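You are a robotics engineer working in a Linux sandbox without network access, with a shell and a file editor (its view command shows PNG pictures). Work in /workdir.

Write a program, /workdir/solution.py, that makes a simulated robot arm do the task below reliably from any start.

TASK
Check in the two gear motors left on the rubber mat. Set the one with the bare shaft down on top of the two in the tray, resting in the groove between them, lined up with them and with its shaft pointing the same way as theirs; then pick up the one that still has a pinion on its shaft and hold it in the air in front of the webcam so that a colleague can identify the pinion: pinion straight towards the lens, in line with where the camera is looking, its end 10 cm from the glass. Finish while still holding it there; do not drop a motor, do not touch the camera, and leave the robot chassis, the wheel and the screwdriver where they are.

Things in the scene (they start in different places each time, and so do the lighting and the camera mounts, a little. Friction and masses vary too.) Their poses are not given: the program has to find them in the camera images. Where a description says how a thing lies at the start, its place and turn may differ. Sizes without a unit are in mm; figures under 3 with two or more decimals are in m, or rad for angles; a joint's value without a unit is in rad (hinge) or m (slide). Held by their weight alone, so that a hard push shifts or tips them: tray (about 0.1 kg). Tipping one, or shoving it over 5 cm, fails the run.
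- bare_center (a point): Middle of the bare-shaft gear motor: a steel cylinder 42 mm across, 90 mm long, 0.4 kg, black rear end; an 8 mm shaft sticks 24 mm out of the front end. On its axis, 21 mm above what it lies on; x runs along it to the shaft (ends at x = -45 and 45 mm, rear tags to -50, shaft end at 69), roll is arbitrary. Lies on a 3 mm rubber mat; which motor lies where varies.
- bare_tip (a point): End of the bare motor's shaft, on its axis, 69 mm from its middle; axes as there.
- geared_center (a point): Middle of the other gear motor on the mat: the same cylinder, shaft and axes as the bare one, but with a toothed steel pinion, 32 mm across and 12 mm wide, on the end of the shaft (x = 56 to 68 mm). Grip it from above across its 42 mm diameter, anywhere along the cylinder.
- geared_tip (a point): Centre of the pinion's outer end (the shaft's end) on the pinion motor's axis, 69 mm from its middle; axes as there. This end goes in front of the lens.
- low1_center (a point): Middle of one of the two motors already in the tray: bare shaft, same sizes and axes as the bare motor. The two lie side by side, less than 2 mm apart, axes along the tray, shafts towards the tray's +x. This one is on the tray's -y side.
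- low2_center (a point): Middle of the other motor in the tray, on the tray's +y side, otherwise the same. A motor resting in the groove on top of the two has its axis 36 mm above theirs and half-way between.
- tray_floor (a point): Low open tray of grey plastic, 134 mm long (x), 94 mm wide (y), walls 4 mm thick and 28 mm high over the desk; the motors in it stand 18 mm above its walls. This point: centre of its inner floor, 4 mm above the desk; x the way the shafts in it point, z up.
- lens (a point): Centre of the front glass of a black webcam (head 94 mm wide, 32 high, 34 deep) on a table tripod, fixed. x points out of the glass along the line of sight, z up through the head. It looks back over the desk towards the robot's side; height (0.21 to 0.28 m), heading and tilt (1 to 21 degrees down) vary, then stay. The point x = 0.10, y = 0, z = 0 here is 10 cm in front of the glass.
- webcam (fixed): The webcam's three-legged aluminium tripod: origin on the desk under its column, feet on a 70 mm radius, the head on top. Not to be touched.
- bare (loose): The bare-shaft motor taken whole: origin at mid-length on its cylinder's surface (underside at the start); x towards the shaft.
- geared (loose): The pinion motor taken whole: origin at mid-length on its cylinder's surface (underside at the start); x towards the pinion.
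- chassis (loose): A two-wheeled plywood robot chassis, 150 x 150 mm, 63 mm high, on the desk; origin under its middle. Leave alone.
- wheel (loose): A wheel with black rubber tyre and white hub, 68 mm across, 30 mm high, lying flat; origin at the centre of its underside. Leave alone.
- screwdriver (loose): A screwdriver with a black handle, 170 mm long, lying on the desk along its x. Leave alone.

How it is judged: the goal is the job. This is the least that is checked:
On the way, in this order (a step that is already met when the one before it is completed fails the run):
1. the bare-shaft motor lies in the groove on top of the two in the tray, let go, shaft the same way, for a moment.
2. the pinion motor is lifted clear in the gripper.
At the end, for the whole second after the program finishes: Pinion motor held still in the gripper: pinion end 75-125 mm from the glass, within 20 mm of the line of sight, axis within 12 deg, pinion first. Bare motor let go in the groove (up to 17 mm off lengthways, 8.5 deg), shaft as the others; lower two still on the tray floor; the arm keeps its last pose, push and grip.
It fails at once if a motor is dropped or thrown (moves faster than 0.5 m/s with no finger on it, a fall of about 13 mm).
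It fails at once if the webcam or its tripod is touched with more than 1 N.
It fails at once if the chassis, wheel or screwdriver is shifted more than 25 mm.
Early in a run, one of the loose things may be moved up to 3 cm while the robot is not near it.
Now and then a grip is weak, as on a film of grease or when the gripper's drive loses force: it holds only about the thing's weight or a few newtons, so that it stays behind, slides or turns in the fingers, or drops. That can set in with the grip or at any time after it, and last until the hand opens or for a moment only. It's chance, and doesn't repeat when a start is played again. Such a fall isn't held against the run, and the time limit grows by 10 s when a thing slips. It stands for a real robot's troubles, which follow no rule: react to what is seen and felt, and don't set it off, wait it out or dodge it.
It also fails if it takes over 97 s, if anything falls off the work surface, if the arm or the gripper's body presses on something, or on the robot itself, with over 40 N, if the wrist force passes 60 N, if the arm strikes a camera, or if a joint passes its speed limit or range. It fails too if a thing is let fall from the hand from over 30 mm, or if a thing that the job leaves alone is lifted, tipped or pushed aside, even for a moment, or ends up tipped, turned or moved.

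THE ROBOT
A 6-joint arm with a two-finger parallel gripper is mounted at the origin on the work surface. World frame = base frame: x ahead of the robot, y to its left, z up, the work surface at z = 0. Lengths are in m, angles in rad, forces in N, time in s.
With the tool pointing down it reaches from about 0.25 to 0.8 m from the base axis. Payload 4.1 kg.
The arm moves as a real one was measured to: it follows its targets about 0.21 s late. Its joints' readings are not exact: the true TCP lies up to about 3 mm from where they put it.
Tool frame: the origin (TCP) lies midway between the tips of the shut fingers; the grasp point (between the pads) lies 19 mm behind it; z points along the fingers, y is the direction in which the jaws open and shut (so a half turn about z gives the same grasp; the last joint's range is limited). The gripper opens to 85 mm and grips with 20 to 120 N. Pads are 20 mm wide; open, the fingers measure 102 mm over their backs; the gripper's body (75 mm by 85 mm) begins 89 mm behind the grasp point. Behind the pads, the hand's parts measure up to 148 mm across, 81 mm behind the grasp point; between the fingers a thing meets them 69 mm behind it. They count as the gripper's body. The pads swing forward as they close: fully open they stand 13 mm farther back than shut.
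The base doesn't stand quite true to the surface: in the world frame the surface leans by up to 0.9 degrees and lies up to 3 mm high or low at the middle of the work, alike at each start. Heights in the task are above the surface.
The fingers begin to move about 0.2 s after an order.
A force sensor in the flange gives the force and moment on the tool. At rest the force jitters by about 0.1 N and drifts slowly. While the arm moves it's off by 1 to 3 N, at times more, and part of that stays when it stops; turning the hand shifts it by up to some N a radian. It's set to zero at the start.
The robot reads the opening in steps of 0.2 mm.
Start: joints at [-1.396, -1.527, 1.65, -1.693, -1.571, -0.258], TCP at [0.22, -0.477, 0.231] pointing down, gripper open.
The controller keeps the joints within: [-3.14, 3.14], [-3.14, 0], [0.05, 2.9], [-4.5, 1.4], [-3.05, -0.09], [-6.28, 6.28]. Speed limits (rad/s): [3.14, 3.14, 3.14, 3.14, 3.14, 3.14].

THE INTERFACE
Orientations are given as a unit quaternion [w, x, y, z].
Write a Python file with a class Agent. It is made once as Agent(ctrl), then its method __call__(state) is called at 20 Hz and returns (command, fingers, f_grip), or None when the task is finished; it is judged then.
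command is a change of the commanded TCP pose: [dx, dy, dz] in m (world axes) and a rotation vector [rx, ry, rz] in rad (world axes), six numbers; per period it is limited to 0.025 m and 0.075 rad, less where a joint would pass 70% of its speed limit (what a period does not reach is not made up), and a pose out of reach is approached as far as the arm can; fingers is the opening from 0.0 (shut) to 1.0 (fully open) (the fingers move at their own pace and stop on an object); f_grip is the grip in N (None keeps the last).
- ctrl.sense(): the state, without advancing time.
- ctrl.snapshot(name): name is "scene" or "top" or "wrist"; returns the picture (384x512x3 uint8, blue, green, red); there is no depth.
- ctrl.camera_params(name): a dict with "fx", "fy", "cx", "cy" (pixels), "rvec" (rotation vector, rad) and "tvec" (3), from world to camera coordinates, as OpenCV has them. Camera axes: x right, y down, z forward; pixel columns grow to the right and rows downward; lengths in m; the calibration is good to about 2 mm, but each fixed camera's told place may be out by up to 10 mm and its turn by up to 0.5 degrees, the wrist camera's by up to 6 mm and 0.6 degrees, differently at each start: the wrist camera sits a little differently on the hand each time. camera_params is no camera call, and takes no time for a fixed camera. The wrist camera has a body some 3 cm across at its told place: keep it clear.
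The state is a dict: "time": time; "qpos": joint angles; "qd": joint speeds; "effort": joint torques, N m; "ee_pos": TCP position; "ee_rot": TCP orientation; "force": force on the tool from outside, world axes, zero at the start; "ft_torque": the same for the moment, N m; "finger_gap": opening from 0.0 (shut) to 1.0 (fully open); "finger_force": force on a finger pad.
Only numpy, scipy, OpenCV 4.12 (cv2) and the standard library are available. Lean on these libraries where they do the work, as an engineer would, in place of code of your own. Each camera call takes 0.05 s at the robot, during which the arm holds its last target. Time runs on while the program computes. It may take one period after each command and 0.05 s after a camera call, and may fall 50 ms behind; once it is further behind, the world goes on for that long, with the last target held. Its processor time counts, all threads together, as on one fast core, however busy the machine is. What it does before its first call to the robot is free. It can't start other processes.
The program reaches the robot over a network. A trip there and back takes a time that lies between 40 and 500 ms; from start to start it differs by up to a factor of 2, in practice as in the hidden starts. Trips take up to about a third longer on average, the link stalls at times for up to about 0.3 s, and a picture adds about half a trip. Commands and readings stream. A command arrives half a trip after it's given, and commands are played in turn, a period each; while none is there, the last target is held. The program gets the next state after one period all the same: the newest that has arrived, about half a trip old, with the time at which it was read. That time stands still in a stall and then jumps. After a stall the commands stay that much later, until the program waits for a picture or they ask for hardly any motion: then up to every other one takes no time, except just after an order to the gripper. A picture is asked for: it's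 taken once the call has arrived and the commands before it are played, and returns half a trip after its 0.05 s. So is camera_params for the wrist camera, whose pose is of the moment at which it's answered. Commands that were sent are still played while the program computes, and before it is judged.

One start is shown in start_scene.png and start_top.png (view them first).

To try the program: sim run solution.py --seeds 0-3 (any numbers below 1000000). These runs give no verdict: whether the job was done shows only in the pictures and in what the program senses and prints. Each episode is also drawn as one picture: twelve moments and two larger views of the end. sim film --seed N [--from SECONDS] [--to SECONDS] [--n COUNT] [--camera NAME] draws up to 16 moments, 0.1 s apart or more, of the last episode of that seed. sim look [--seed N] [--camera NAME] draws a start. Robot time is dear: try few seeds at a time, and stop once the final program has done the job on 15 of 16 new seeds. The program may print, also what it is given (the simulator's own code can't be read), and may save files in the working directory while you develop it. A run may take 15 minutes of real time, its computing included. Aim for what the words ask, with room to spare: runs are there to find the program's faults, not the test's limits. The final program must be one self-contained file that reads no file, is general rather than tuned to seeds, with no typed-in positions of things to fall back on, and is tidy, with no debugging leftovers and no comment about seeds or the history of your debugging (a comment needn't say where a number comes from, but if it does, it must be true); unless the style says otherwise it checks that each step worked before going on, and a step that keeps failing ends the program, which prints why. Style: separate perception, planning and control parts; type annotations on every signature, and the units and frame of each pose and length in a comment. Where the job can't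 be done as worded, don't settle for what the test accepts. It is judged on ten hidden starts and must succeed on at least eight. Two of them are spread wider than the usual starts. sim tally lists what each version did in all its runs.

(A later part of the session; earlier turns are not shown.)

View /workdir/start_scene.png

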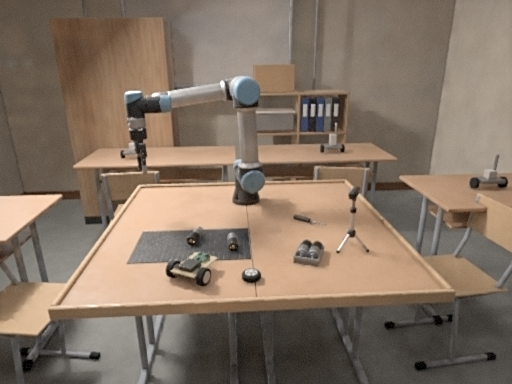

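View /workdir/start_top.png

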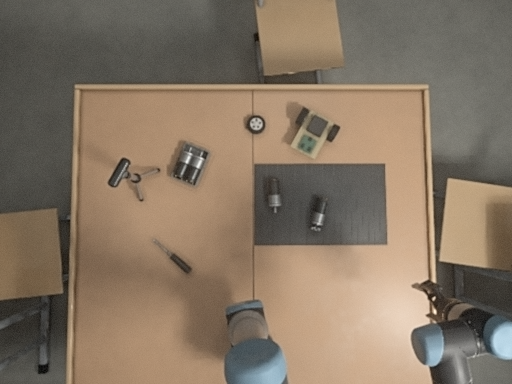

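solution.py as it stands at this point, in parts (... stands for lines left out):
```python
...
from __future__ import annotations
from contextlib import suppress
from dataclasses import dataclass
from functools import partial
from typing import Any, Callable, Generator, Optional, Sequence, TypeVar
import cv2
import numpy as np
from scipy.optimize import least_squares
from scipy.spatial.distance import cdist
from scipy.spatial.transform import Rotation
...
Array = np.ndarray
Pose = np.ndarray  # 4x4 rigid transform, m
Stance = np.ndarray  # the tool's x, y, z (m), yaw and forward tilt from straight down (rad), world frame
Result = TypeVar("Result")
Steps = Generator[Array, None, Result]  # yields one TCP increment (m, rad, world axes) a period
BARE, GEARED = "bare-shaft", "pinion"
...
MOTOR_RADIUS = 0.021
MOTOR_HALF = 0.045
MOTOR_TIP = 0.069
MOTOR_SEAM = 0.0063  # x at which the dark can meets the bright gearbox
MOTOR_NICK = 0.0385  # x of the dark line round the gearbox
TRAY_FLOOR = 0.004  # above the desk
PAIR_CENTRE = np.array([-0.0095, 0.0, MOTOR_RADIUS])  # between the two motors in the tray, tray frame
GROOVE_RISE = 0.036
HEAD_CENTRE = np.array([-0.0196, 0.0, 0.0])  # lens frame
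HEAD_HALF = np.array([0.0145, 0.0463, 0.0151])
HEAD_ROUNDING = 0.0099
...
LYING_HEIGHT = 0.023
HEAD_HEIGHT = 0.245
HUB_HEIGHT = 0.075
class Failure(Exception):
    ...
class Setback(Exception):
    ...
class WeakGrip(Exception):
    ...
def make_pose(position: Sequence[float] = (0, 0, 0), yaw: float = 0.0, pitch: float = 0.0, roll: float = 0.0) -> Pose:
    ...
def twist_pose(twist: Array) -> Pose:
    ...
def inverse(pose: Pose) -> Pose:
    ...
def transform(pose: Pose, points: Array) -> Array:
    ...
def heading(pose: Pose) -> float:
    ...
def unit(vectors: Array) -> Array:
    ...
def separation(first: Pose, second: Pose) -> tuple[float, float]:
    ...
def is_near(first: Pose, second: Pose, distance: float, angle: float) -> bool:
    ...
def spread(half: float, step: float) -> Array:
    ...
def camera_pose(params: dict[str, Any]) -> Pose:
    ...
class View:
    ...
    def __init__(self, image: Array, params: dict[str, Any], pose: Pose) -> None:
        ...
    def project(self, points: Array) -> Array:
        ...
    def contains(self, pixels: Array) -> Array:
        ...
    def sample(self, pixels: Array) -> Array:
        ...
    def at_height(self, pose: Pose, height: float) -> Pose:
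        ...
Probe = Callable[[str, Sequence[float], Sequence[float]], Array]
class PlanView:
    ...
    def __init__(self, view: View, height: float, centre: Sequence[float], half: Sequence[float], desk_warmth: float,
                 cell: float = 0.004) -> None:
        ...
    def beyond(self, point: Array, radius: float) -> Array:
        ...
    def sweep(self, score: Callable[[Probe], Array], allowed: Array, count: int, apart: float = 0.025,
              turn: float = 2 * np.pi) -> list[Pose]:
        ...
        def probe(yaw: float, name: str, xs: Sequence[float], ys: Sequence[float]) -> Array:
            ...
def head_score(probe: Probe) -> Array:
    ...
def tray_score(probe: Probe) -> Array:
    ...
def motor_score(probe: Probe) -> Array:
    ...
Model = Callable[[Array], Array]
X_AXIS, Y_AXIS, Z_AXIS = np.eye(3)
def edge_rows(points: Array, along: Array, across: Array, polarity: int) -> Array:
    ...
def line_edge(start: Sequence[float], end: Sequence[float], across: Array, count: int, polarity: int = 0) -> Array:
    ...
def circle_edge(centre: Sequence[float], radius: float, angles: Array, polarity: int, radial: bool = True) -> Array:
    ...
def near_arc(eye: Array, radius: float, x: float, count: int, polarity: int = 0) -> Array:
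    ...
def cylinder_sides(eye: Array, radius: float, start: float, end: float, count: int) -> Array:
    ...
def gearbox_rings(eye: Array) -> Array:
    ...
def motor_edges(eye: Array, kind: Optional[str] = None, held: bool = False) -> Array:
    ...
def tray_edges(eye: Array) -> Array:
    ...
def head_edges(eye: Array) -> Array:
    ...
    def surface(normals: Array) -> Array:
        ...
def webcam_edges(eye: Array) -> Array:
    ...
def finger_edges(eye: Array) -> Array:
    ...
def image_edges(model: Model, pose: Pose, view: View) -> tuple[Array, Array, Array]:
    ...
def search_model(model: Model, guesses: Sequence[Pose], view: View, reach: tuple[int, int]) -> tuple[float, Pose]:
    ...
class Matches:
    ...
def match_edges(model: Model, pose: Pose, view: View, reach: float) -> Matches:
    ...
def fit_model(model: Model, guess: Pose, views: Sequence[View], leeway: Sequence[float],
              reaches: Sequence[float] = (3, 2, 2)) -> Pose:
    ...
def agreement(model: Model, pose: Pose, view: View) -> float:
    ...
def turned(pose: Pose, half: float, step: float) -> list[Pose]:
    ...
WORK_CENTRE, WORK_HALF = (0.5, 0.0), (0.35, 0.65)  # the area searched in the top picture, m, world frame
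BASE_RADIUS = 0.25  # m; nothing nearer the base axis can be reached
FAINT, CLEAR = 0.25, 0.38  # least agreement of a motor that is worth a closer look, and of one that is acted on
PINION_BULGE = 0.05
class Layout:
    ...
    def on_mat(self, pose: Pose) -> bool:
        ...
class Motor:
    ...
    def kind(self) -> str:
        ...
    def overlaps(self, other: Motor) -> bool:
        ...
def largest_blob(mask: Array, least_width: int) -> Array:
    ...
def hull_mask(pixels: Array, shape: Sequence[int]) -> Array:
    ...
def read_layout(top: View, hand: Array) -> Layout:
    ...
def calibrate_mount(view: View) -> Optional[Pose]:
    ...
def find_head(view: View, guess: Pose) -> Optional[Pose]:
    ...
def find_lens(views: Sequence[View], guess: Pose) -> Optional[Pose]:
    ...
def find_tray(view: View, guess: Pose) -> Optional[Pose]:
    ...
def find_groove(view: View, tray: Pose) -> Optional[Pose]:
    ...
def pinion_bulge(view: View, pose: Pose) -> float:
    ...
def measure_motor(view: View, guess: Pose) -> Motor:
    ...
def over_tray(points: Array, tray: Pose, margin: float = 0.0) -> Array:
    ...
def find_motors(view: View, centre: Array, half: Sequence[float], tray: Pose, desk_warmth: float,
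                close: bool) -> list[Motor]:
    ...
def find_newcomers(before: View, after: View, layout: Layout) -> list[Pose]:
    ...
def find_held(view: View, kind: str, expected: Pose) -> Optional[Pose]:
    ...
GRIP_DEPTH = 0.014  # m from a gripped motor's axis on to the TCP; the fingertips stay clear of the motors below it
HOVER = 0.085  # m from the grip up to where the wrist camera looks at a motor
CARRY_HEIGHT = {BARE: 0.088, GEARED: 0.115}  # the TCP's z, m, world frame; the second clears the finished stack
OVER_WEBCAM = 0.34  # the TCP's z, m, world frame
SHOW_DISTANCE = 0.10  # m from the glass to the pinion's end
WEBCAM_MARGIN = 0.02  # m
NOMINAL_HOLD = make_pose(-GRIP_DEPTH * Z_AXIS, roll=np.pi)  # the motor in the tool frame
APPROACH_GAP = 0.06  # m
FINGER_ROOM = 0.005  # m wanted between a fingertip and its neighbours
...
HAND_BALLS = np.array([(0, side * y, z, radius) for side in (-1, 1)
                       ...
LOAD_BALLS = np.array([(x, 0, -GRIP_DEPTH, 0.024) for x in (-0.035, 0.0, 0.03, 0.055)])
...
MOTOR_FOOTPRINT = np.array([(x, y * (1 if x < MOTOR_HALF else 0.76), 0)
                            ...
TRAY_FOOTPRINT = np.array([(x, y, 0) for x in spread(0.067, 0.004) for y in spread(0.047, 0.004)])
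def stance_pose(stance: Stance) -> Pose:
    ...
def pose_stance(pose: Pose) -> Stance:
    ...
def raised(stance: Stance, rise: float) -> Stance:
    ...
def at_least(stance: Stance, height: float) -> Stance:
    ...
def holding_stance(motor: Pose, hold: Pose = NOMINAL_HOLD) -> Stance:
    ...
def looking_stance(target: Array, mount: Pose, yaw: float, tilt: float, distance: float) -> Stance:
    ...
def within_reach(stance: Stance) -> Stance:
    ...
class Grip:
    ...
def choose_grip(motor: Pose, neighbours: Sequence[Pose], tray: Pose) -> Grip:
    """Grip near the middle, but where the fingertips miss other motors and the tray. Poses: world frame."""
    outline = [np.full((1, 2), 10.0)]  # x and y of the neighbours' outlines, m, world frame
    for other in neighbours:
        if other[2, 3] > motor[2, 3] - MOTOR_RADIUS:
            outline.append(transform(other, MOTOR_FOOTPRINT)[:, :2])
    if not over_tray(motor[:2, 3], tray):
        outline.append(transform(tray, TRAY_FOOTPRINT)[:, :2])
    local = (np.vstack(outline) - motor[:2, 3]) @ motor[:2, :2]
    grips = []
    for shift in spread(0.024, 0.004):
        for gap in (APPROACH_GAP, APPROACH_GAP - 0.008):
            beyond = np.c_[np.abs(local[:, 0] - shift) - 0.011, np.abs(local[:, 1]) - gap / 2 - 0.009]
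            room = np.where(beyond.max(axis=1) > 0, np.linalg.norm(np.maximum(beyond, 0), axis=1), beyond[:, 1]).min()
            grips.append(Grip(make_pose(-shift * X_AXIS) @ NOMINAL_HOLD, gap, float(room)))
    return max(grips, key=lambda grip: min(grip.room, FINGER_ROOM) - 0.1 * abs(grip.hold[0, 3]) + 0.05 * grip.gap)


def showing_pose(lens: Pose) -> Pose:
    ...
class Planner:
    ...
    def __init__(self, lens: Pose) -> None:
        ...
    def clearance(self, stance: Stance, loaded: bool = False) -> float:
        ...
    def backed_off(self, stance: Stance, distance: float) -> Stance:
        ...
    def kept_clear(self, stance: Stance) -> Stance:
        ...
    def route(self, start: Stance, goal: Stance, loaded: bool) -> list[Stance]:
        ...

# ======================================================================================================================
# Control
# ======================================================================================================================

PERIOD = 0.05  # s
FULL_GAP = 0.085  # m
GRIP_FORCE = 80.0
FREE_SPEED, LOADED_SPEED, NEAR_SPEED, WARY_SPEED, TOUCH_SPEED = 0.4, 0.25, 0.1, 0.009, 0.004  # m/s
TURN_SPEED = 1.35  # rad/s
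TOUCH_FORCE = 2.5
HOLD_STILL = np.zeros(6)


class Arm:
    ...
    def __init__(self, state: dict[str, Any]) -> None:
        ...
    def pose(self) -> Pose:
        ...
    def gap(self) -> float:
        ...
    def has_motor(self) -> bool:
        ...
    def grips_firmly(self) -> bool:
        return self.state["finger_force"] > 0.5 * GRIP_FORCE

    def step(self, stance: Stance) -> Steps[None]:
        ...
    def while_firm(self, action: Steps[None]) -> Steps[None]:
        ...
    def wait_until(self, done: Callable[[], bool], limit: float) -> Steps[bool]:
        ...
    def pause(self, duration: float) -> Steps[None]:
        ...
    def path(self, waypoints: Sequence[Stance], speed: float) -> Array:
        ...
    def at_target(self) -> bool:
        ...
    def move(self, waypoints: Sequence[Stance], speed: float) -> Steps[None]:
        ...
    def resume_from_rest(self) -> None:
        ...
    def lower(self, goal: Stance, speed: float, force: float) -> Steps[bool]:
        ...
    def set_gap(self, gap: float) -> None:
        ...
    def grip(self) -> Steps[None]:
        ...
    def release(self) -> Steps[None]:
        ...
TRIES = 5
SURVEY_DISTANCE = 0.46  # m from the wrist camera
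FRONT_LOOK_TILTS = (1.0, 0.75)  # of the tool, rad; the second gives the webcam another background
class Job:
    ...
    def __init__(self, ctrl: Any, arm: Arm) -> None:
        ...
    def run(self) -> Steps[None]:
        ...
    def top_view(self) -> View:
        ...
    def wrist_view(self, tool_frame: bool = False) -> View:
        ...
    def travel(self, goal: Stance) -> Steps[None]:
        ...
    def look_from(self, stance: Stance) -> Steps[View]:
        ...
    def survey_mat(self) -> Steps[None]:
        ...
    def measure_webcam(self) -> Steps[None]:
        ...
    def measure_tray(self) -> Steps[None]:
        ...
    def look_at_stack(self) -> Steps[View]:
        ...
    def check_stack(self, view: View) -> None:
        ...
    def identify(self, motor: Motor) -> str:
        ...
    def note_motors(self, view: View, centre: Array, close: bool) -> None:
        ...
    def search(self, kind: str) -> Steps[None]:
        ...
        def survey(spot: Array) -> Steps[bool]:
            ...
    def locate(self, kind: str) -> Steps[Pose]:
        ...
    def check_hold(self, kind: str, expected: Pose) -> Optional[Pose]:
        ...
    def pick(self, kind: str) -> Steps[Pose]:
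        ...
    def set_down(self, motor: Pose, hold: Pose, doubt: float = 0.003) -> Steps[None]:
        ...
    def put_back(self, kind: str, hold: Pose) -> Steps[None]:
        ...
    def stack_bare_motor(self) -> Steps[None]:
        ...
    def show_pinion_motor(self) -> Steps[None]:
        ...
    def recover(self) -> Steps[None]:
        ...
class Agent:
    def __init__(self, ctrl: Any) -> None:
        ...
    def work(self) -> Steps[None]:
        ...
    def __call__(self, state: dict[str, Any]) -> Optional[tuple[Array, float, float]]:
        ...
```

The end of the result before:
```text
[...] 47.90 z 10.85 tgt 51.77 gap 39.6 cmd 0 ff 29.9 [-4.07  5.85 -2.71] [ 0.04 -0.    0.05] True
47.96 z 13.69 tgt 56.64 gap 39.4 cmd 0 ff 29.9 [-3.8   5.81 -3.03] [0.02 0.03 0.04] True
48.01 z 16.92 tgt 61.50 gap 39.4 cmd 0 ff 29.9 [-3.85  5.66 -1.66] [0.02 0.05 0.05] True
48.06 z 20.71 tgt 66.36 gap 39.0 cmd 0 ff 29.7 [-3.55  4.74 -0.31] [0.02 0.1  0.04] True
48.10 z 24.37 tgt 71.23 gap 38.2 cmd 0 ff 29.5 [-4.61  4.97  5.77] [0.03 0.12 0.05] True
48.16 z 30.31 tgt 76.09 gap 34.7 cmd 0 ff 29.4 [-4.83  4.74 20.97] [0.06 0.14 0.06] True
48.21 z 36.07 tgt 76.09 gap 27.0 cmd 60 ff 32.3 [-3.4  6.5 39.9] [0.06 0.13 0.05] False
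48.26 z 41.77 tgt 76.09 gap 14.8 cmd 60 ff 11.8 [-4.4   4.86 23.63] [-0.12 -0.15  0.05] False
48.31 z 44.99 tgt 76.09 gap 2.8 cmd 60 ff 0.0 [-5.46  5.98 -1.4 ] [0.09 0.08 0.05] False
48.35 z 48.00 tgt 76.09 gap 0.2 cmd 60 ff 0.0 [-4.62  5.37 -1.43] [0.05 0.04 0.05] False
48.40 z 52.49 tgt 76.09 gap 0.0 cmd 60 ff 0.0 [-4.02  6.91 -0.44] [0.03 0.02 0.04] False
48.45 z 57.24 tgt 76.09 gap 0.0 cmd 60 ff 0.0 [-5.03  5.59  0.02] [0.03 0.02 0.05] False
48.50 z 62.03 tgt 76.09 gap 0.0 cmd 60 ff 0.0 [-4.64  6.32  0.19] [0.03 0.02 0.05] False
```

```bash
cd /workdir; python3 - <<'E'
s=open('solution.py').read()
def R(a,b):
    global s
    assert s.count(a)==1,a
    s=s.replace(a,b)
R("GRIP_FORCE = 80.0\n","GRIP_FORCE = 30.0  # ample for 4 N of weight; fingertips that slide off a lying motor push the wrist up about as hard\n")
R("> 0.5 * GRIP_FORCE","> 0.6 * GRIP_FORCE")
R("spread(0.024, 0.004)","spread(0.02, 0.004)")
open('solution.py','w').write(s)
E
sc(){ (cat solution.py dev/hooks.py; echo "SCEN='$1'"; cat dev/scen.py) > dev/run_$1.py; sim run dev/run_$1.py --seeds $2 | grep -v -e calibrate -e read_layout -e find_head -e find_groove; }
sc B 32; sc C 1
```

```text
seed 32: ran (73.96 s, 3.64 s of it while the program computed)
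  peaks (forces smoothed over 0.04 s; joint_speed as a share of its limit): {'wrist_N': 20.56, 'joint_speed': 0.41}
  printed:
    3.7 find_motors [ 511.2 -207.6   22.3][5.8 0. ] a=0.56 b=0.001 | [ 465.8 -253.4   20.9][-12.   0.] a=0.52 b=0.407
    9.8 find_lens [586.8 295.4 264.1][-111.4    1.9]
    12.7 find_tray [518.4 110.9   2.5][-8.5  0. ]
    15.4 find_motors [ 511.9 -206.7   22.1][5. 0.] a=0.61 b=0.010 | [ 465.6 -253.5   22. ][-11.7   0. ] a=0.59 b=0.591
    19.1 lower goal 8.1 at 8.1 touched False
    21.7 find_held [-16.6  -0.  -12.6][ 0.1 -0.7]
    29.1 lower goal 40.1 at 51.0 touched True
    32.6 s: STAGED
    34.9 find_tray [518.5 110.8   2.3][-8.5  0. ]
    34.9 measure_motor [520.3 103.7  58.7][7.9 0. ] a=0.07 b=0.173
    34.9 find_motors [510.4 112.5  61.8][54.7  0. ] a=0.59 b=0.000
    38.3 find_motors [510.  112.4  62.2][54.7  0. ] a=0.62 b=0.003
    45.6 lower goal 48.2 at 48.2 touched False
    48.0 find_held [  0.7  -0.2 -15. ][0. 0.]
    50.5 find_held [ -0.1  -0.  -13.9][ 0.  -0.8]
    54.8 lower goal 33.5 at 42.6 touched True
    58.2 measure_motor [511.1 111.5  58. ][-7.5  0. ] a=0.60 b=0.051
    60.9 find_motors [ 466.1 -253.3   21.9][-12.2   0. ] a=0.60 b=0.477
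    65.1 lower goal 7.9 at 7.9 touched False
    68.2 find_held [  0.1  -0.5 -13.8][-0.1 -0.5]
    71.8 find_held [  0.3  -0.5 -14. ][-0.1 -0.3]
    Done: the bare-shaft motor is stacked and the pinion is held in front of the webcam.
    log 21
seed 32 drawn, picture: /workdir/pics/film_30_32.png
1 run
seed 1: ran (77.33 s, 3.67 s of it while the program computed)
  peaks (forces smoothed over 0.04 s; joint_speed as a share of its limit): {'wrist_N': 21.35, 'joint_speed': 0.49}
  printed:
    3.2 find_motors [ 437.3 -362.9   22. ][121.4   0. ] a=0.40 b=0.252 | [489.1 -87.3  22. ][-169.6    0. ] a=0.31 b=0.035
    8.7 find_lens [648.8 323.4 248.8][-106.5    9.6]
    11.1 find_tray [618.  196.2   1.6][20.6  0. ]
    14.9 find_motors [ 483.  -115.2   21.1][-167.8    0. ] a=0.65 b=0.000
    16.6 find_motors [ 482.8 -115.1   20.9][-168.1    0. ] a=0.61 b=0.007
    20.0 lower goal 6.9 at 6.9 touched False
    22.4 find_held [  0.4  -0.2 -14.2][-0.1  1. ]
    26.3 find_held [  0.4  -0.2 -14.4][-0.2  1. ]
    29.8 lower goal 32.2 at 42.3 touched True
    32.8 measure_motor [608.9 192.8  56.4][20.7  0. ] a=0.51 b=0.039
    36.2 find_motors [ 436.9 -362.4   22. ][120.3   0. ] a=0.66 b=0.193
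    39.6 lower goal 8.0 at 8.0 touched False
    42.3 find_held [  0.9  -0.1 -14.9][0.  0.2]
    50.7 lower goal -9.2 at 3.4 touched True
    56.4 s: STAGED
    58.3 find_tray [622.1 198.2   1.4][20.2  0. ]
    58.3 measure_motor [612.8 195.   56.3][20.1  0. ] a=0.48 b=0.061
    58.3 find_motors [612.9 194.9  56.6][20.2  0. ] a=0.48 b=0.060
    61.0 find_motors [524.3 160.9  20.6][-59.4   0. ] a=0.49 b=0.018
    63.4 find_motors [524.5 160.9  19. ][-59.7   0. ] a=0.62 b=0.028
    69.7 lower goal 5.0 at 5.0 touched False
    72.4 find_held [ 19.6  -0.2 -12.3][-0.  -0.3]
    75.5 find_held [ 19.7  -0.5 -12.8][-0.1  0.1]
    Done: the bare-shaft motor is stacked and the pinion is held in front of the webcam.
    log 22
seed 1 drawn, picture: /workdir/pics/film_31_1.png
1 run
```

View /workdir/pics/film_31_1.png

```bash
cd /workdir; sed -n '/^# Planning/,$p' solution.py; awk 'length>120' solution.py; wc -l solution.py
```

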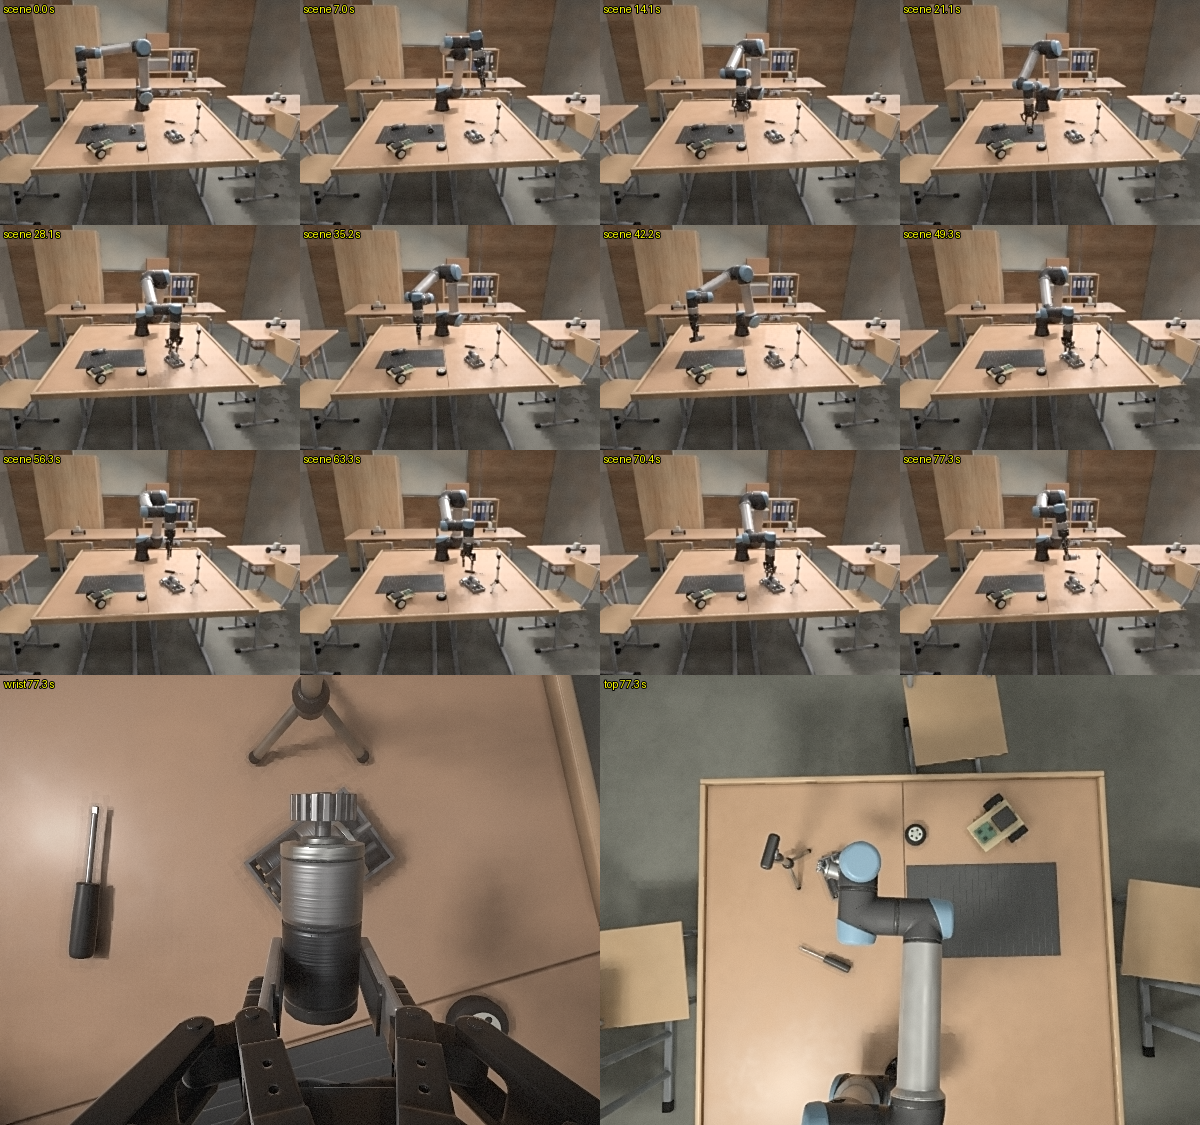

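```text
# Planning
# ======================================================================================================================

GRIP_DEPTH = 0.014  # m from a gripped motor's axis on to the TCP; the fingertips stay clear of the motors below it
HOVER = 0.085  # m from the grip up to where the wrist camera looks at a motor
CARRY_HEIGHT = {BARE: 0.088, GEARED: 0.115}  # the TCP's z, m, world frame; the second clears the finished stack
OVER_WEBCAM = 0.34  # the TCP's z, m, world frame
SHOW_DISTANCE = 0.10  # m from the glass to the pinion's end
WEBCAM_MARGIN = 0.02  # m
NOMINAL_HOLD = make_pose(-GRIP_DEPTH * Z_AXIS, roll=np.pi)  # the motor in the tool frame
APPROACH_GAP = 0.06  # m
FINGER_ROOM = 0.005  # m wanted between a fingertip and its neighbours

# Balls (x, y, z, radius; m, tool frame) that cover the fingers, the hand, the wrist and the wrist camera.
HAND_BALLS = np.array([(0, side * y, z, radius) for side in (-1, 1)
                       for y, z, radius in ((0.04, -0.02, 0.016), (0.046, -0.055, 0.022), (0.05, -0.1, 0.028))]
                      + [(0, 0, z, 0.048) for z in (-0.125, -0.16, -0.2)] + [(0, 0, z, 0.06) for z in (-0.26, -0.31)]
                      + [(0.081, -0.016, -0.195, 0.028)])
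LOAD_BALLS = np.array([(x, 0, -GRIP_DEPTH, 0.024) for x in (-0.035, 0.0, 0.03, 0.055)])
# Points (m, each in its own frame) that cover what a motor and the tray take up of the desk.
MOTOR_FOOTPRINT = np.array([(x, y * (1 if x < MOTOR_HALF else 0.76), 0)
                            for x in np.linspace(-0.05, MOTOR_TIP, 40) for y in spread(MOTOR_RADIUS, 0.007)])
TRAY_FOOTPRINT = np.array([(x, y, 0) for x in spread(0.067, 0.004) for y in spread(0.047, 0.004)])


def stance_pose(stance: Stance) -> Pose:
    return make_pose(stance[:3], stance[3], -stance[4], np.pi)


def pose_stance(pose: Pose) -> Stance:
    """The stance of a tool pose (world frame), with a yaw that keeps the last joint well inside its range."""
    yaw = np.arctan2(pose[0, 1], -pose[1, 1])
    return np.r_[pose[:3, 3], yaw + 2 * np.pi * (yaw < 0.5 - np.pi), np.arctan2(pose[2, 0], -pose[2, 2])]


def raised(stance: Stance, rise: float) -> Stance:
    """The stance moved up by rise (m)."""
    return stance + [0, 0, rise, 0, 0]


def at_least(stance: Stance, height: float) -> Stance:
    """The stance moved up, if it is lower, to a height (m, world frame)."""
    return raised(stance, max(height - stance[2], 0))


def holding_stance(motor: Pose, hold: Pose = NOMINAL_HOLD) -> Stance:
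    """The stance that puts a motor, held as given (tool frame), at a pose in the world frame."""
    stance = pose_stance(motor @ inverse(hold))
    stance[:3] += motor[:3, 3] - (stance_pose(stance) @ hold)[:3, 3]
    return stance


def looking_stance(target: Array, mount: Pose, yaw: float, tilt: float, distance: float) -> Stance:
    """The stance that has a target (m, world frame) some m from the wrist camera, in the clear above the fingers."""
    stance = np.array([0.0, 0.0, 0.0, yaw, tilt])
    stance[:3] = target - transform(stance_pose(stance) @ mount, distance * unit(np.array([0, -0.25, 1])))
    return pose_stance(stance_pose(stance))


def within_reach(stance: Stance) -> Stance:
    """The stance, moved along its radius if need be, so that the arm is neither stretched nor folded."""
    outward = np.r_[unit(stance[:2]), 0, 0, 0]
    stance = stance + outward * max(BASE_RADIUS + 0.03 - np.linalg.norm(stance[:2]), 0)
    while True:
        wrist = transform(stance_pose(stance), -0.308 * Z_AXIS)  # m, world frame
        if np.hypot(np.linalg.norm(wrist[:2]) - 0.11, wrist[2] - 0.163) < 0.78:  # m from the shoulder
            return stance
        stance = stance - 0.005 * outward


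@dataclass
class Grip:
    hold: Pose  # the motor in the tool frame
    gap: float  # the opening to come down with, m
    room: float  # from the fingertips to the nearest neighbour, m


def choose_grip(motor: Pose, neighbours: Sequence[Pose], tray: Pose) -> Grip:
    """Grip near the middle, but where the fingertips miss other motors and the tray. Poses: world frame."""
    outline = [np.full((1, 2), 10.0)]  # x and y of the neighbours' outlines, m, world frame
    for other in neighbours:
        if other[2, 3] > motor[2, 3] - MOTOR_RADIUS:
            outline.append(transform(other, MOTOR_FOOTPRINT)[:, :2])
    if not over_tray(motor[:2, 3], tray):
        outline.append(transform(tray, TRAY_FOOTPRINT)[:, :2])
    local = (np.vstack(outline) - motor[:2, 3]) @ motor[:2, :2]
    grips = []
    for shift in spread(0.02, 0.004):
        for gap in (APPROACH_GAP, APPROACH_GAP - 0.008):
            beyond = np.c_[np.abs(local[:, 0] - shift) - 0.011, np.abs(local[:, 1]) - gap / 2 - 0.009]
            room = np.where(beyond.max(axis=1) > 0, np.linalg.norm(np.maximum(beyond, 0), axis=1), beyond[:, 1]).min()
            grips.append(Grip(make_pose(-shift * X_AXIS) @ NOMINAL_HOLD, gap, float(room)))
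    return max(grips, key=lambda grip: min(grip.room, FINGER_ROOM) - 0.1 * abs(grip.hold[0, 3]) + 0.05 * grip.gap)


def showing_pose(lens: Pose) -> Pose:
    """The pose of the pinion motor on show, world frame."""
    return lens @ make_pose((SHOW_DISTANCE + MOTOR_TIP) * X_AXIS, yaw=np.pi)


class Planner:
    """Keeps the hand clear of the webcam, whose lens pose is given in the world frame."""

    def __init__(self, lens: Pose) -> None:
        self.column = transform(lens, HEAD_CENTRE)  # its top, m, world frame
        head = [(*transform(lens, HEAD_CENTRE + y * Y_AXIS), 0.022) for y in spread(0.032, 0.016)]
        # The legs may point anywhere, so the tripod's foot counts as a cone.
        tripod = [(*self.column[:2], z, max(0.018, 0.06 - 0.6 * z)) for z in np.arange(0, self.column[2], 0.02)]
        self.balls = np.array(head + tripod)  # x, y, z, radius; m, world frame

    def clearance(self, stance: Stance, loaded: bool = False) -> float:
        """The least distance (m) from the hand, and a motor in it, to the webcam."""
        hand = np.vstack([HAND_BALLS, LOAD_BALLS]) if loaded else HAND_BALLS
        centres = transform(stance_pose(stance), hand[:, :3])
        return float((cdist(centres, self.balls[:, :3]) - hand[:, 3:] - self.balls[:, 3]).min())

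    def backed_off(self, stance: Stance, distance: float) -> Stance:
        """The stance moved level away from the webcam by a distance (m)."""
        return stance + np.r_[distance * unit(stance[:2] - self.column[:2]), 0, 0, 0]

    def kept_clear(self, stance: Stance) -> Stance:
        """A stance to look from, moved as far as is needed to be in reach and clear of the webcam."""
        stance = within_reach(stance)
        while self.clearance(stance) < WEBCAM_MARGIN:
            stance = self.backed_off(stance, 0.005)
        return stance

    def route(self, start: Stance, goal: Stance, loaded: bool) -> list[Stance]:
        """Waypoints to the goal: straight if that is clear, else round the webcam or over it."""
        options = [[goal]]
        for distance in (0.05, 0.12):
            ends = [self.backed_off(end, distance) for end in (start, goal)]
            options += [[ends[0], goal], [ends[1], goal], [*ends, goal]]
        options.append([ends[0], *(at_least(end, OVER_WEBCAM) for end in ends), ends[1], goal])
        needed = min(1.5 * WEBCAM_MARGIN, self.clearance(start, loaded) - 0.002, self.clearance(goal, loaded) - 0.002)
        for option in options:
            path = np.vstack([np.linspace(a, b, 25) for a, b in zip([start, *option], option)])
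            if np.hypot(path[:, 0], path[:, 1]).min() > BASE_RADIUS and all(
                    self.clearance(stance, loaded) > needed for stance in path):
                return option
        raise Failure("there is no way past the webcam")


# ======================================================================================================================
# Control
# ======================================================================================================================

PERIOD = 0.05  # s
FULL_GAP = 0.085  # m
GRIP_FORCE = 30.0  # ample for 4 N of weight; fingertips that slide off a lying motor push the wrist up about as hard
FREE_SPEED, LOADED_SPEED, NEAR_SPEED, WARY_SPEED, TOUCH_SPEED = 0.4, 0.25, 0.1, 0.009, 0.004  # m/s
TURN_SPEED = 1.35  # rad/s
TOUCH_FORCE = 2.5
HOLD_STILL = np.zeros(6)


class Arm:
    """Motion and gripping. Each action is a generator that takes one step a period."""

    def __init__(self, state: dict[str, Any]) -> None:
        self.state = state
        self.target: Stance = pose_stance(self.pose)  # the sum of the commands sent
        self.opening = 1.0
        self.loaded = False
        self.firm_at = 0.0  # when the grip last felt firm, s

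    @property
    def pose(self) -> Pose:
        """The tool's measured pose, world frame."""
        w, x, y, z = self.state["ee_rot"]
        return twist_pose(np.r_[self.state["ee_pos"], Rotation.from_quat([x, y, z, w]).as_rotvec()])

    @property
    def gap(self) -> float:
        """The opening between the pads, m."""
        return self.state["finger_gap"] * FULL_GAP

    @property
    def has_motor(self) -> bool:
        return 0.028 < self.gap < 0.046  # m; under load the opening reads less than the motor's width

    @property
    def grips_firmly(self) -> bool:
        return self.state["finger_force"] > 0.6 * GRIP_FORCE

    def step(self, stance: Stance) -> Steps[None]:
        """Command a stance for one period, and notice a motor leaving the fingers."""
        turn = Rotation.from_matrix(stance_pose(stance)[:3, :3] @ stance_pose(self.target)[:3, :3].T)
        command = np.r_[stance[:3] - self.target[:3], turn.as_rotvec()]
        self.target = stance
        yield command
        if self.loaded and not self.has_motor:
            self.loaded = False
            raise Setback("the motor slipped out of the fingers")
        if self.grips_firmly:
            self.firm_at = self.state["time"]

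    def while_firm(self, action: Steps[None]) -> Steps[None]:
        """Carry out an action, but break it off if the grip goes weak and stays so."""
        for command in action:
            yield command
            if not self.grips_firmly and self.state["time"] - self.firm_at > 0.4:
                raise WeakGrip

    def wait_until(self, done: Callable[[], bool], limit: float) -> Steps[bool]:
        """Hold still for at most limit (s); whether the condition came true."""
        deadline = self.state["time"] + limit
        while not done() and self.state["time"] < deadline:
            yield from self.step(self.target)
        return done()

    def pause(self, duration: float) -> Steps[None]:
        yield from self.wait_until(lambda: False, duration)

    def path(self, waypoints: Sequence[Stance], speed: float) -> Array:
        """A stance for each period, through the waypoints at a speed (m/s), with soft starts, corners and stops."""
        moves = []
        for change in np.diff([self.target, *waypoints], axis=0):
            duration = np.hypot(np.linalg.norm(change[:3]) / speed, np.linalg.norm(change[3:]) / TURN_SPEED)
            count = int(duration / PERIOD) + 1
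            moves += [change / count] * count
        window = np.hanning(9)[1:-1]
        return self.target + np.cumsum(np.apply_along_axis(np.convolve, 0, moves, window / window.sum()), axis=0)

    def at_target(self) -> bool:
        error = inverse(stance_pose(self.target)) @ self.pose
        return np.linalg.norm(error[:3, 3]) < 0.0015 and Rotation.from_matrix(error[:3, :3]).magnitude() < 0.008

    def move(self, waypoints: Sequence[Stance], speed: float) -> Steps[None]:
        """Go through the waypoints and wait to arrive; motion that the controller cut short is made up."""
        for _ in range(3):
            for stance in self.path(waypoints, speed):
                yield from self.step(stance)
            if (yield from self.wait_until(self.at_target, 1.6)):
                return
            self.resume_from_rest()
            waypoints = waypoints[-1:]
        raise Failure("the arm cannot reach its goal")

    def resume_from_rest(self) -> None:
        """Take the pose in which the arm has come to rest for the commanded one."""
        measured = pose_stance(self.pose)
        measured[3] += 2 * np.pi * round((self.target[3] - measured[3]) / (2 * np.pi))
        self.target = measured

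    def lower(self, goal: Stance, speed: float, force: float) -> Steps[bool]:
        """Go down to the goal at a speed (m/s) unless the tool is pushed up by a force (N); whether it was."""
        rest = self.state["force"][2]
        path = self.path([goal], speed)
        for stance in [*path, *[goal] * 30]:
            yield from self.step(stance)
            if self.state["force"][2] - rest > force:
                height = self.state["ee_pos"][2]  # the commands have run ahead of this by the arm's lag
                while abs(height - self.target[2]) > 1e-6:
                    yield from self.step(raised(self.target, min(height - self.target[2], 0.02)))
                return True
            if stance is goal and self.at_target():
                break
        return False

    def set_gap(self, gap: float) -> None:
        """Order an opening, m."""
        self.opening = gap / FULL_GAP

    def grip(self) -> Steps[None]:
        self.set_gap(0.0)
        yield from self.wait_until(lambda: self.gap < 0.025 or self.grips_firmly, 1.6)
        yield from self.pause(0.2)
        if not (self.has_motor and self.grips_firmly):
            raise Setback("the fingers did not get a firm grip")
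        self.loaded = True

    def release(self) -> Steps[None]:
        self.loaded = False
        self.set_gap(APPROACH_GAP)
        if not (yield from self.wait_until(lambda: self.gap > APPROACH_GAP - 0.006, 3.0)):
            raise Failure("the fingers do not open")


# ======================================================================================================================
# The job
# ======================================================================================================================

TRIES = 5
SURVEY_DISTANCE = 0.46  # m from the wrist camera
FRONT_LOOK_TILTS = (1.0, 0.75)  # of the tool, rad; the second gives the webcam another background


class Job:
    """The order of the work, and what has been found out so far."""

    def __init__(self, ctrl: Any, arm: Arm) -> None:
        self.ctrl, self.arm = ctrl, arm
        self.home = arm.target  # out of the top camera's way
        self.top = self.top_view()
        self.layout = read_layout(self.top, arm.state["ee_pos"])
        self.optics = ctrl.camera_params("wrist")
        self.mount = inverse(arm.pose) @ camera_pose(self.optics)  # the wrist camera, tool frame
        self.tray = self.layout.tray  # world frame
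        self.groove = self.tray @ make_pose(PAIR_CENTRE + GROOVE_RISE * Z_AXIS)  # world frame
        self.lens = self.layout.lenses[0]  # world frame
        self.planner = Planner(self.lens)
        self.motors: dict[str, Pose] = {}  # where each was last seen lying, world frame
        self.stacked = False
        self.lost_at: Optional[Array] = None  # x and y of the hand at the last setback, m, world frame

    def run(self) -> Steps[None]:
        yield from self.survey_mat()
        yield from self.measure_webcam()
        yield from self.measure_tray()
        for _ in range(TRIES):
            try:
                if not self.stacked:
                    yield from self.stack_bare_motor()
                yield from self.show_pinion_motor()
                return
            except Setback as setback:
                print(f"{self.arm.state['time']:.1f} s: {setback}")
                yield from self.recover()
        raise Failure(f"still going wrong after {TRIES} tries")

    # Looking

    def top_view(self) -> View:
        params = self.ctrl.camera_params("top")
        return View(self.ctrl.snapshot("top"), params, camera_pose(params))

    def wrist_view(self, tool_frame: bool = False) -> View:
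        """A wrist picture, in the world frame or else the tool frame."""
        image = self.ctrl.snapshot("wrist")
        self.arm.state = self.ctrl.sense()
        return View(image, self.optics, self.mount if tool_frame else self.arm.pose @ self.mount)

    def travel(self, goal: Stance) -> Steps[None]:
        route = self.planner.route(self.arm.target, goal, self.arm.loaded)
        yield from self.arm.move(route, LOADED_SPEED if self.arm.loaded else FREE_SPEED)

    def look_from(self, stance: Stance) -> Steps[View]:
        self.arm.set_gap(FULL_GAP)
        yield from self.travel(self.planner.kept_clear(stance))
        return self.wrist_view()

    def survey_mat(self) -> Steps[None]:
        """Calibrate the wrist camera against the fingers, and see which motor lies where."""
        mount = calibrate_mount(self.wrist_view(tool_frame=True))
        view = yield from self.look_from(looking_stance(np.r_[self.layout.mat, 0], self.mount, 0, 0, SURVEY_DISTANCE))
        mount = calibrate_mount(self.wrist_view(tool_frame=True)) if mount is None else mount
        if mount is None:
            raise Failure("the wrist camera does not show the fingers")
        self.mount, view.pose = mount, view.pose @ inverse(self.mount) @ mount
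        motors = find_motors(view, self.layout.mat, (0.16, 0.24), self.tray, self.layout.desk_warmth, False)[:2]
        motors.sort(key=lambda motor: motor.bulge)
        kinds = (BARE, GEARED) if len(motors) == 2 else [motor.kind for motor in motors]
        self.motors = {kind: motor.pose for kind, motor in zip(kinds, motors)}

    def measure_webcam(self) -> Steps[None]:
        for guess in self.layout.lenses[:4]:
            above = looking_stance(guess[:3, 3], self.mount, heading(guess) + np.pi, 0.2, 0.29)
            above = within_reach(at_least(above, OVER_WEBCAM))
            yield from self.arm.move([at_least(self.arm.target, OVER_WEBCAM), above], FREE_SPEED)
            above_view = self.wrist_view()
            head = find_head(above_view, guess)
            if head is None:
                continue
            self.planner = Planner(head)
            for tilt in FRONT_LOOK_TILTS:
                stance = looking_stance(head[:3, 3], self.mount, heading(head) + np.pi, tilt, 0.23)
                lens = find_lens([above_view, (yield from self.look_from(stance))], head)
                if lens is not None:
                    self.lens, self.planner = lens, Planner(lens)
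                    return
            yield from self.travel(above)
        raise Failure("the webcam's lens was not found")

    def measure_tray(self) -> Steps[None]:
        for rise in (0.075, 0.1, 0.125):
            view = yield from self.look_from(raised(holding_stance(self.groove @ make_pose(-0.015 * X_AXIS)), rise))
            tray = find_tray(view, self.tray)
            groove = None if tray is None else find_groove(view, tray)
            if groove is not None:
                self.groove = groove
                self.tray = tray if separation(tray, groove)[1] < 1 else tray @ make_pose(yaw=np.pi)
                return
        raise Failure("the tray with its two motors was not found")

    def look_at_stack(self) -> Steps[View]:
        return (yield from self.look_from(raised(holding_stance(self.groove), HOVER)))

    def check_stack(self, view: View) -> None:
        """Note whether the bare motor lies in the groove."""
        motor = measure_motor(view, self.groove)
        offset = np.abs(transform(inverse(self.groove), motor.pose[:3, 3]))  # m, along, across and above the groove
        self.stacked = bool(motor.agreement > CLEAR and np.all(offset < (0.012, 0.005, 0.01))
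                            and separation(motor.pose, self.groove)[1] < np.radians(5))
        self.motors.pop(BARE, None)
        if self.stacked:
            self.motors[BARE] = motor.pose

    def identify(self, motor: Motor) -> str:
        """Tell a motor by where the two are known to be; only the mat's plain ground shows a pinion for sure."""
        for kind, pose in self.motors.items():
            if is_near(motor.pose, pose, 0.015, 0.2):
                return kind
        if self.stacked:
            return GEARED
        return BARE if GEARED in self.motors and not self.layout.on_mat(motor.pose) else motor.kind

    def note_motors(self, view: View, centre: Array, close: bool) -> None:
        """Remember the motors that a view shows round a point (m, world frame)."""
        half = (0.08, 0.08) if close else (0.2, 0.32)  # m
        seen = {}
        for motor in reversed(find_motors(view, centre, half, self.tray, self.layout.desk_warmth, close)):
            seen[self.identify(motor)] = motor.pose
        self.motors.update(seen)

    def search(self, kind: str) -> Steps[None]:
        """Look for a motor where it was lost, then wherever the top picture has changed, then on the mat."""
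        def survey(spot: Array) -> Steps[bool]:
            view = yield from self.look_from(looking_stance(np.r_[spot, 0], self.mount, 0, 0, SURVEY_DISTANCE))
            self.note_motors(view, spot, False)
            return kind in self.motors

        if (yield from survey(self.layout.mat if self.lost_at is None else self.lost_at)):
            return
        yield from self.travel(self.home)
        spots = [pose[:2, 3] for pose in find_newcomers(self.top, self.top_view(), self.layout)]
        for spot in [*spots, self.layout.mat]:
            if (yield from survey(spot)):
                return
        raise Failure(f"the {kind} motor was not found")

    def locate(self, kind: str) -> Steps[Pose]:
        """Hover over a motor until it is seen right below the hand; its pose, world frame."""
        for _ in range(TRIES):
            if kind not in self.motors:
                yield from self.search(kind)
            guess = self.motors.pop(kind)
            view = yield from self.look_from(raised(holding_stance(guess), HOVER))
            self.note_motors(view, guess[:2, 3], True)
            if kind in self.motors and is_near(self.motors[kind], guess, 0.012, 0.15):
                return self.motors[kind]
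        raise Failure(f"the {kind} motor could not be located")

    def check_hold(self, kind: str, expected: Pose) -> Optional[Pose]:
        """The held motor's pose in the tool frame, if the wrist camera can make it out."""
        return find_held(self.wrist_view(tool_frame=True), kind, expected)

    # Handling

    def pick(self, kind: str) -> Steps[Pose]:
        """Grip a motor and lift it; its pose in the tool frame."""
        motor = yield from self.locate(kind)
        grip = choose_grip(motor, [pose for other, pose in self.motors.items() if other != kind], self.tray)
        stance = holding_stance(motor, grip.hold)
        if min(self.planner.clearance(raised(stance, rise)) for rise in np.linspace(0, HOVER, 6)) < 0:
            raise Failure(f"the {kind} motor lies too close to the webcam to be gripped")
        self.arm.set_gap(grip.gap)
        yield from self.arm.move([raised(stance, 0.055), raised(stance, 0.036)], 2 * NEAR_SPEED)
        speed = NEAR_SPEED / 2 if grip.room > FINGER_ROOM / 2 and self.layout.on_mat(motor) else WARY_SPEED
        if (yield from self.arm.lower(stance, speed, 8.0)):
            raise Setback("the fingers met something beside the motor")
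        yield from self.arm.grip()
        yield from self.arm.move([at_least(raised(stance, 0.04), CARRY_HEIGHT[kind])], NEAR_SPEED)
        hold = self.check_hold(kind, grip.hold)
        if hold is None or not is_near(hold, grip.hold, 0.006, 0.12) or not self.arm.grips_firmly:
            yield from self.put_back(kind, grip.hold)
        return hold

    def set_down(self, motor: Pose, hold: Pose, doubt: float = 0.003) -> Steps[None]:
        """Lower the held motor to a pose (world frame), feeling for the last doubt (m) of the way, and let go."""
        stance = holding_stance(motor, hold)
        yield from self.arm.move([raised(stance, doubt)], NEAR_SPEED)
        yield from self.arm.pause(0.15)
        speed = TOUCH_SPEED if doubt < 0.01 else WARY_SPEED
        if not (yield from self.arm.lower(raised(stance, -0.012), speed, TOUCH_FORCE)):
            raise Failure("the motor came to no rest where it was to be set down")
        yield from self.arm.pause(0.2)
        yield from self.arm.release()
        yield from self.arm.move([raised(self.arm.target, 0.045)], NEAR_SPEED)

    def put_back(self, kind: str, hold: Pose) -> Steps[None]:
        """Lay a motor, last seen held as given (tool frame), where it came from, so that it can be gripped afresh."""
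        place = self.motors[kind]
        yield from self.travel(at_least(raised(holding_stance(place, hold), 0.055), CARRY_HEIGHT[kind]))
        seen = self.check_hold(kind, hold)
        if seen is None:
            yield from self.set_down(place, hold, 0.05)
        else:
            yield from self.set_down(place, seen)
        raise Setback("the motor was badly held and has been put back")

    def stack_bare_motor(self) -> Steps[None]:
        first = yield from self.pick(BARE)
        yield from self.travel(at_least(raised(holding_stance(self.groove, first), 0.035), CARRY_HEIGHT[BARE]))
        hold = self.check_hold(BARE, first)
        if hold is None or not is_near(hold, first, 0.015, 0.3):
            yield from self.put_back(BARE, first)
        yield from self.set_down(self.groove, hold)
        self.check_stack((yield from self.look_at_stack()))
        if not self.stacked:
            raise Setback("the bare-shaft motor does not lie in the groove")

    def show_pinion_motor(self) -> Steps[None]:
        """Bring the pinion before the lens, until a picture shows that the motor has not shifted on the way."""
        hold = first = yield from self.pick(GEARED)
        goal = showing_pose(self.lens)
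        with suppress(WeakGrip):
            for _ in range(3):
                yield from self.arm.while_firm(self.travel(holding_stance(goal, hold)))
                hold = self.check_hold(GEARED, hold)
                if hold is None or not is_near(hold, first, 0.009, 0.3):
                    break
                if is_near(self.arm.pose @ hold, goal, 0.003, 0.045) and self.arm.grips_firmly:
                    return
        yield from self.put_back(GEARED, first)

    def recover(self) -> Steps[None]:
        """Open the hand, rise clear, and see to the tray if a motor may have fallen on it."""
        self.lost_at = self.arm.state["ee_pos"][:2]
        kind = GEARED if self.stacked else BARE
        if kind in self.motors and np.linalg.norm(self.motors[kind][:2, 3] - self.lost_at) > 0.05:
            del self.motors[kind]
        yield from self.arm.release()
        yield from self.arm.move([at_least(self.arm.target, CARRY_HEIGHT[GEARED])], 2 * NEAR_SPEED)
        if over_tray(self.lost_at, self.tray, 0.08):
            view = yield from self.look_at_stack()
            tray = find_tray(view, self.tray)
            if tray is not None:
                self.tray, self.groove = tray, tray @ inverse(self.tray) @ self.groove
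            self.check_stack(view)
            self.note_motors(view, self.groove[:2, 3], True)


class Agent:
    def __init__(self, ctrl: Any) -> None:
        self.ctrl = ctrl
        self.arm = Arm(ctrl.sense())
        self.steps = self.work()

    def work(self) -> Steps[None]:
        try:
            yield from Job(self.ctrl, self.arm).run()
            print("Done: the bare-shaft motor is stacked and the pinion is held in front of the webcam.")
        except Failure as failure:
            print(f"Stopped: {failure}.")

    def __call__(self, state: dict[str, Any]) -> Optional[tuple[Array, float, float]]:
        """The TCP increment (m, rad, world axes), opening (0 to 1) and grip (N), or None when finished."""
        self.arm.state = state
        command = next(self.steps, None)
        return None if command is None else (command, self.arm.opening, GRIP_FORCE)
        guesses = [top.at_height(pose, HEAD_HEIGHT + rise) for pose in turned(lens, 0.16, 0.08) for rise in (-0.03, 0.03)]
1175 solution.py
```

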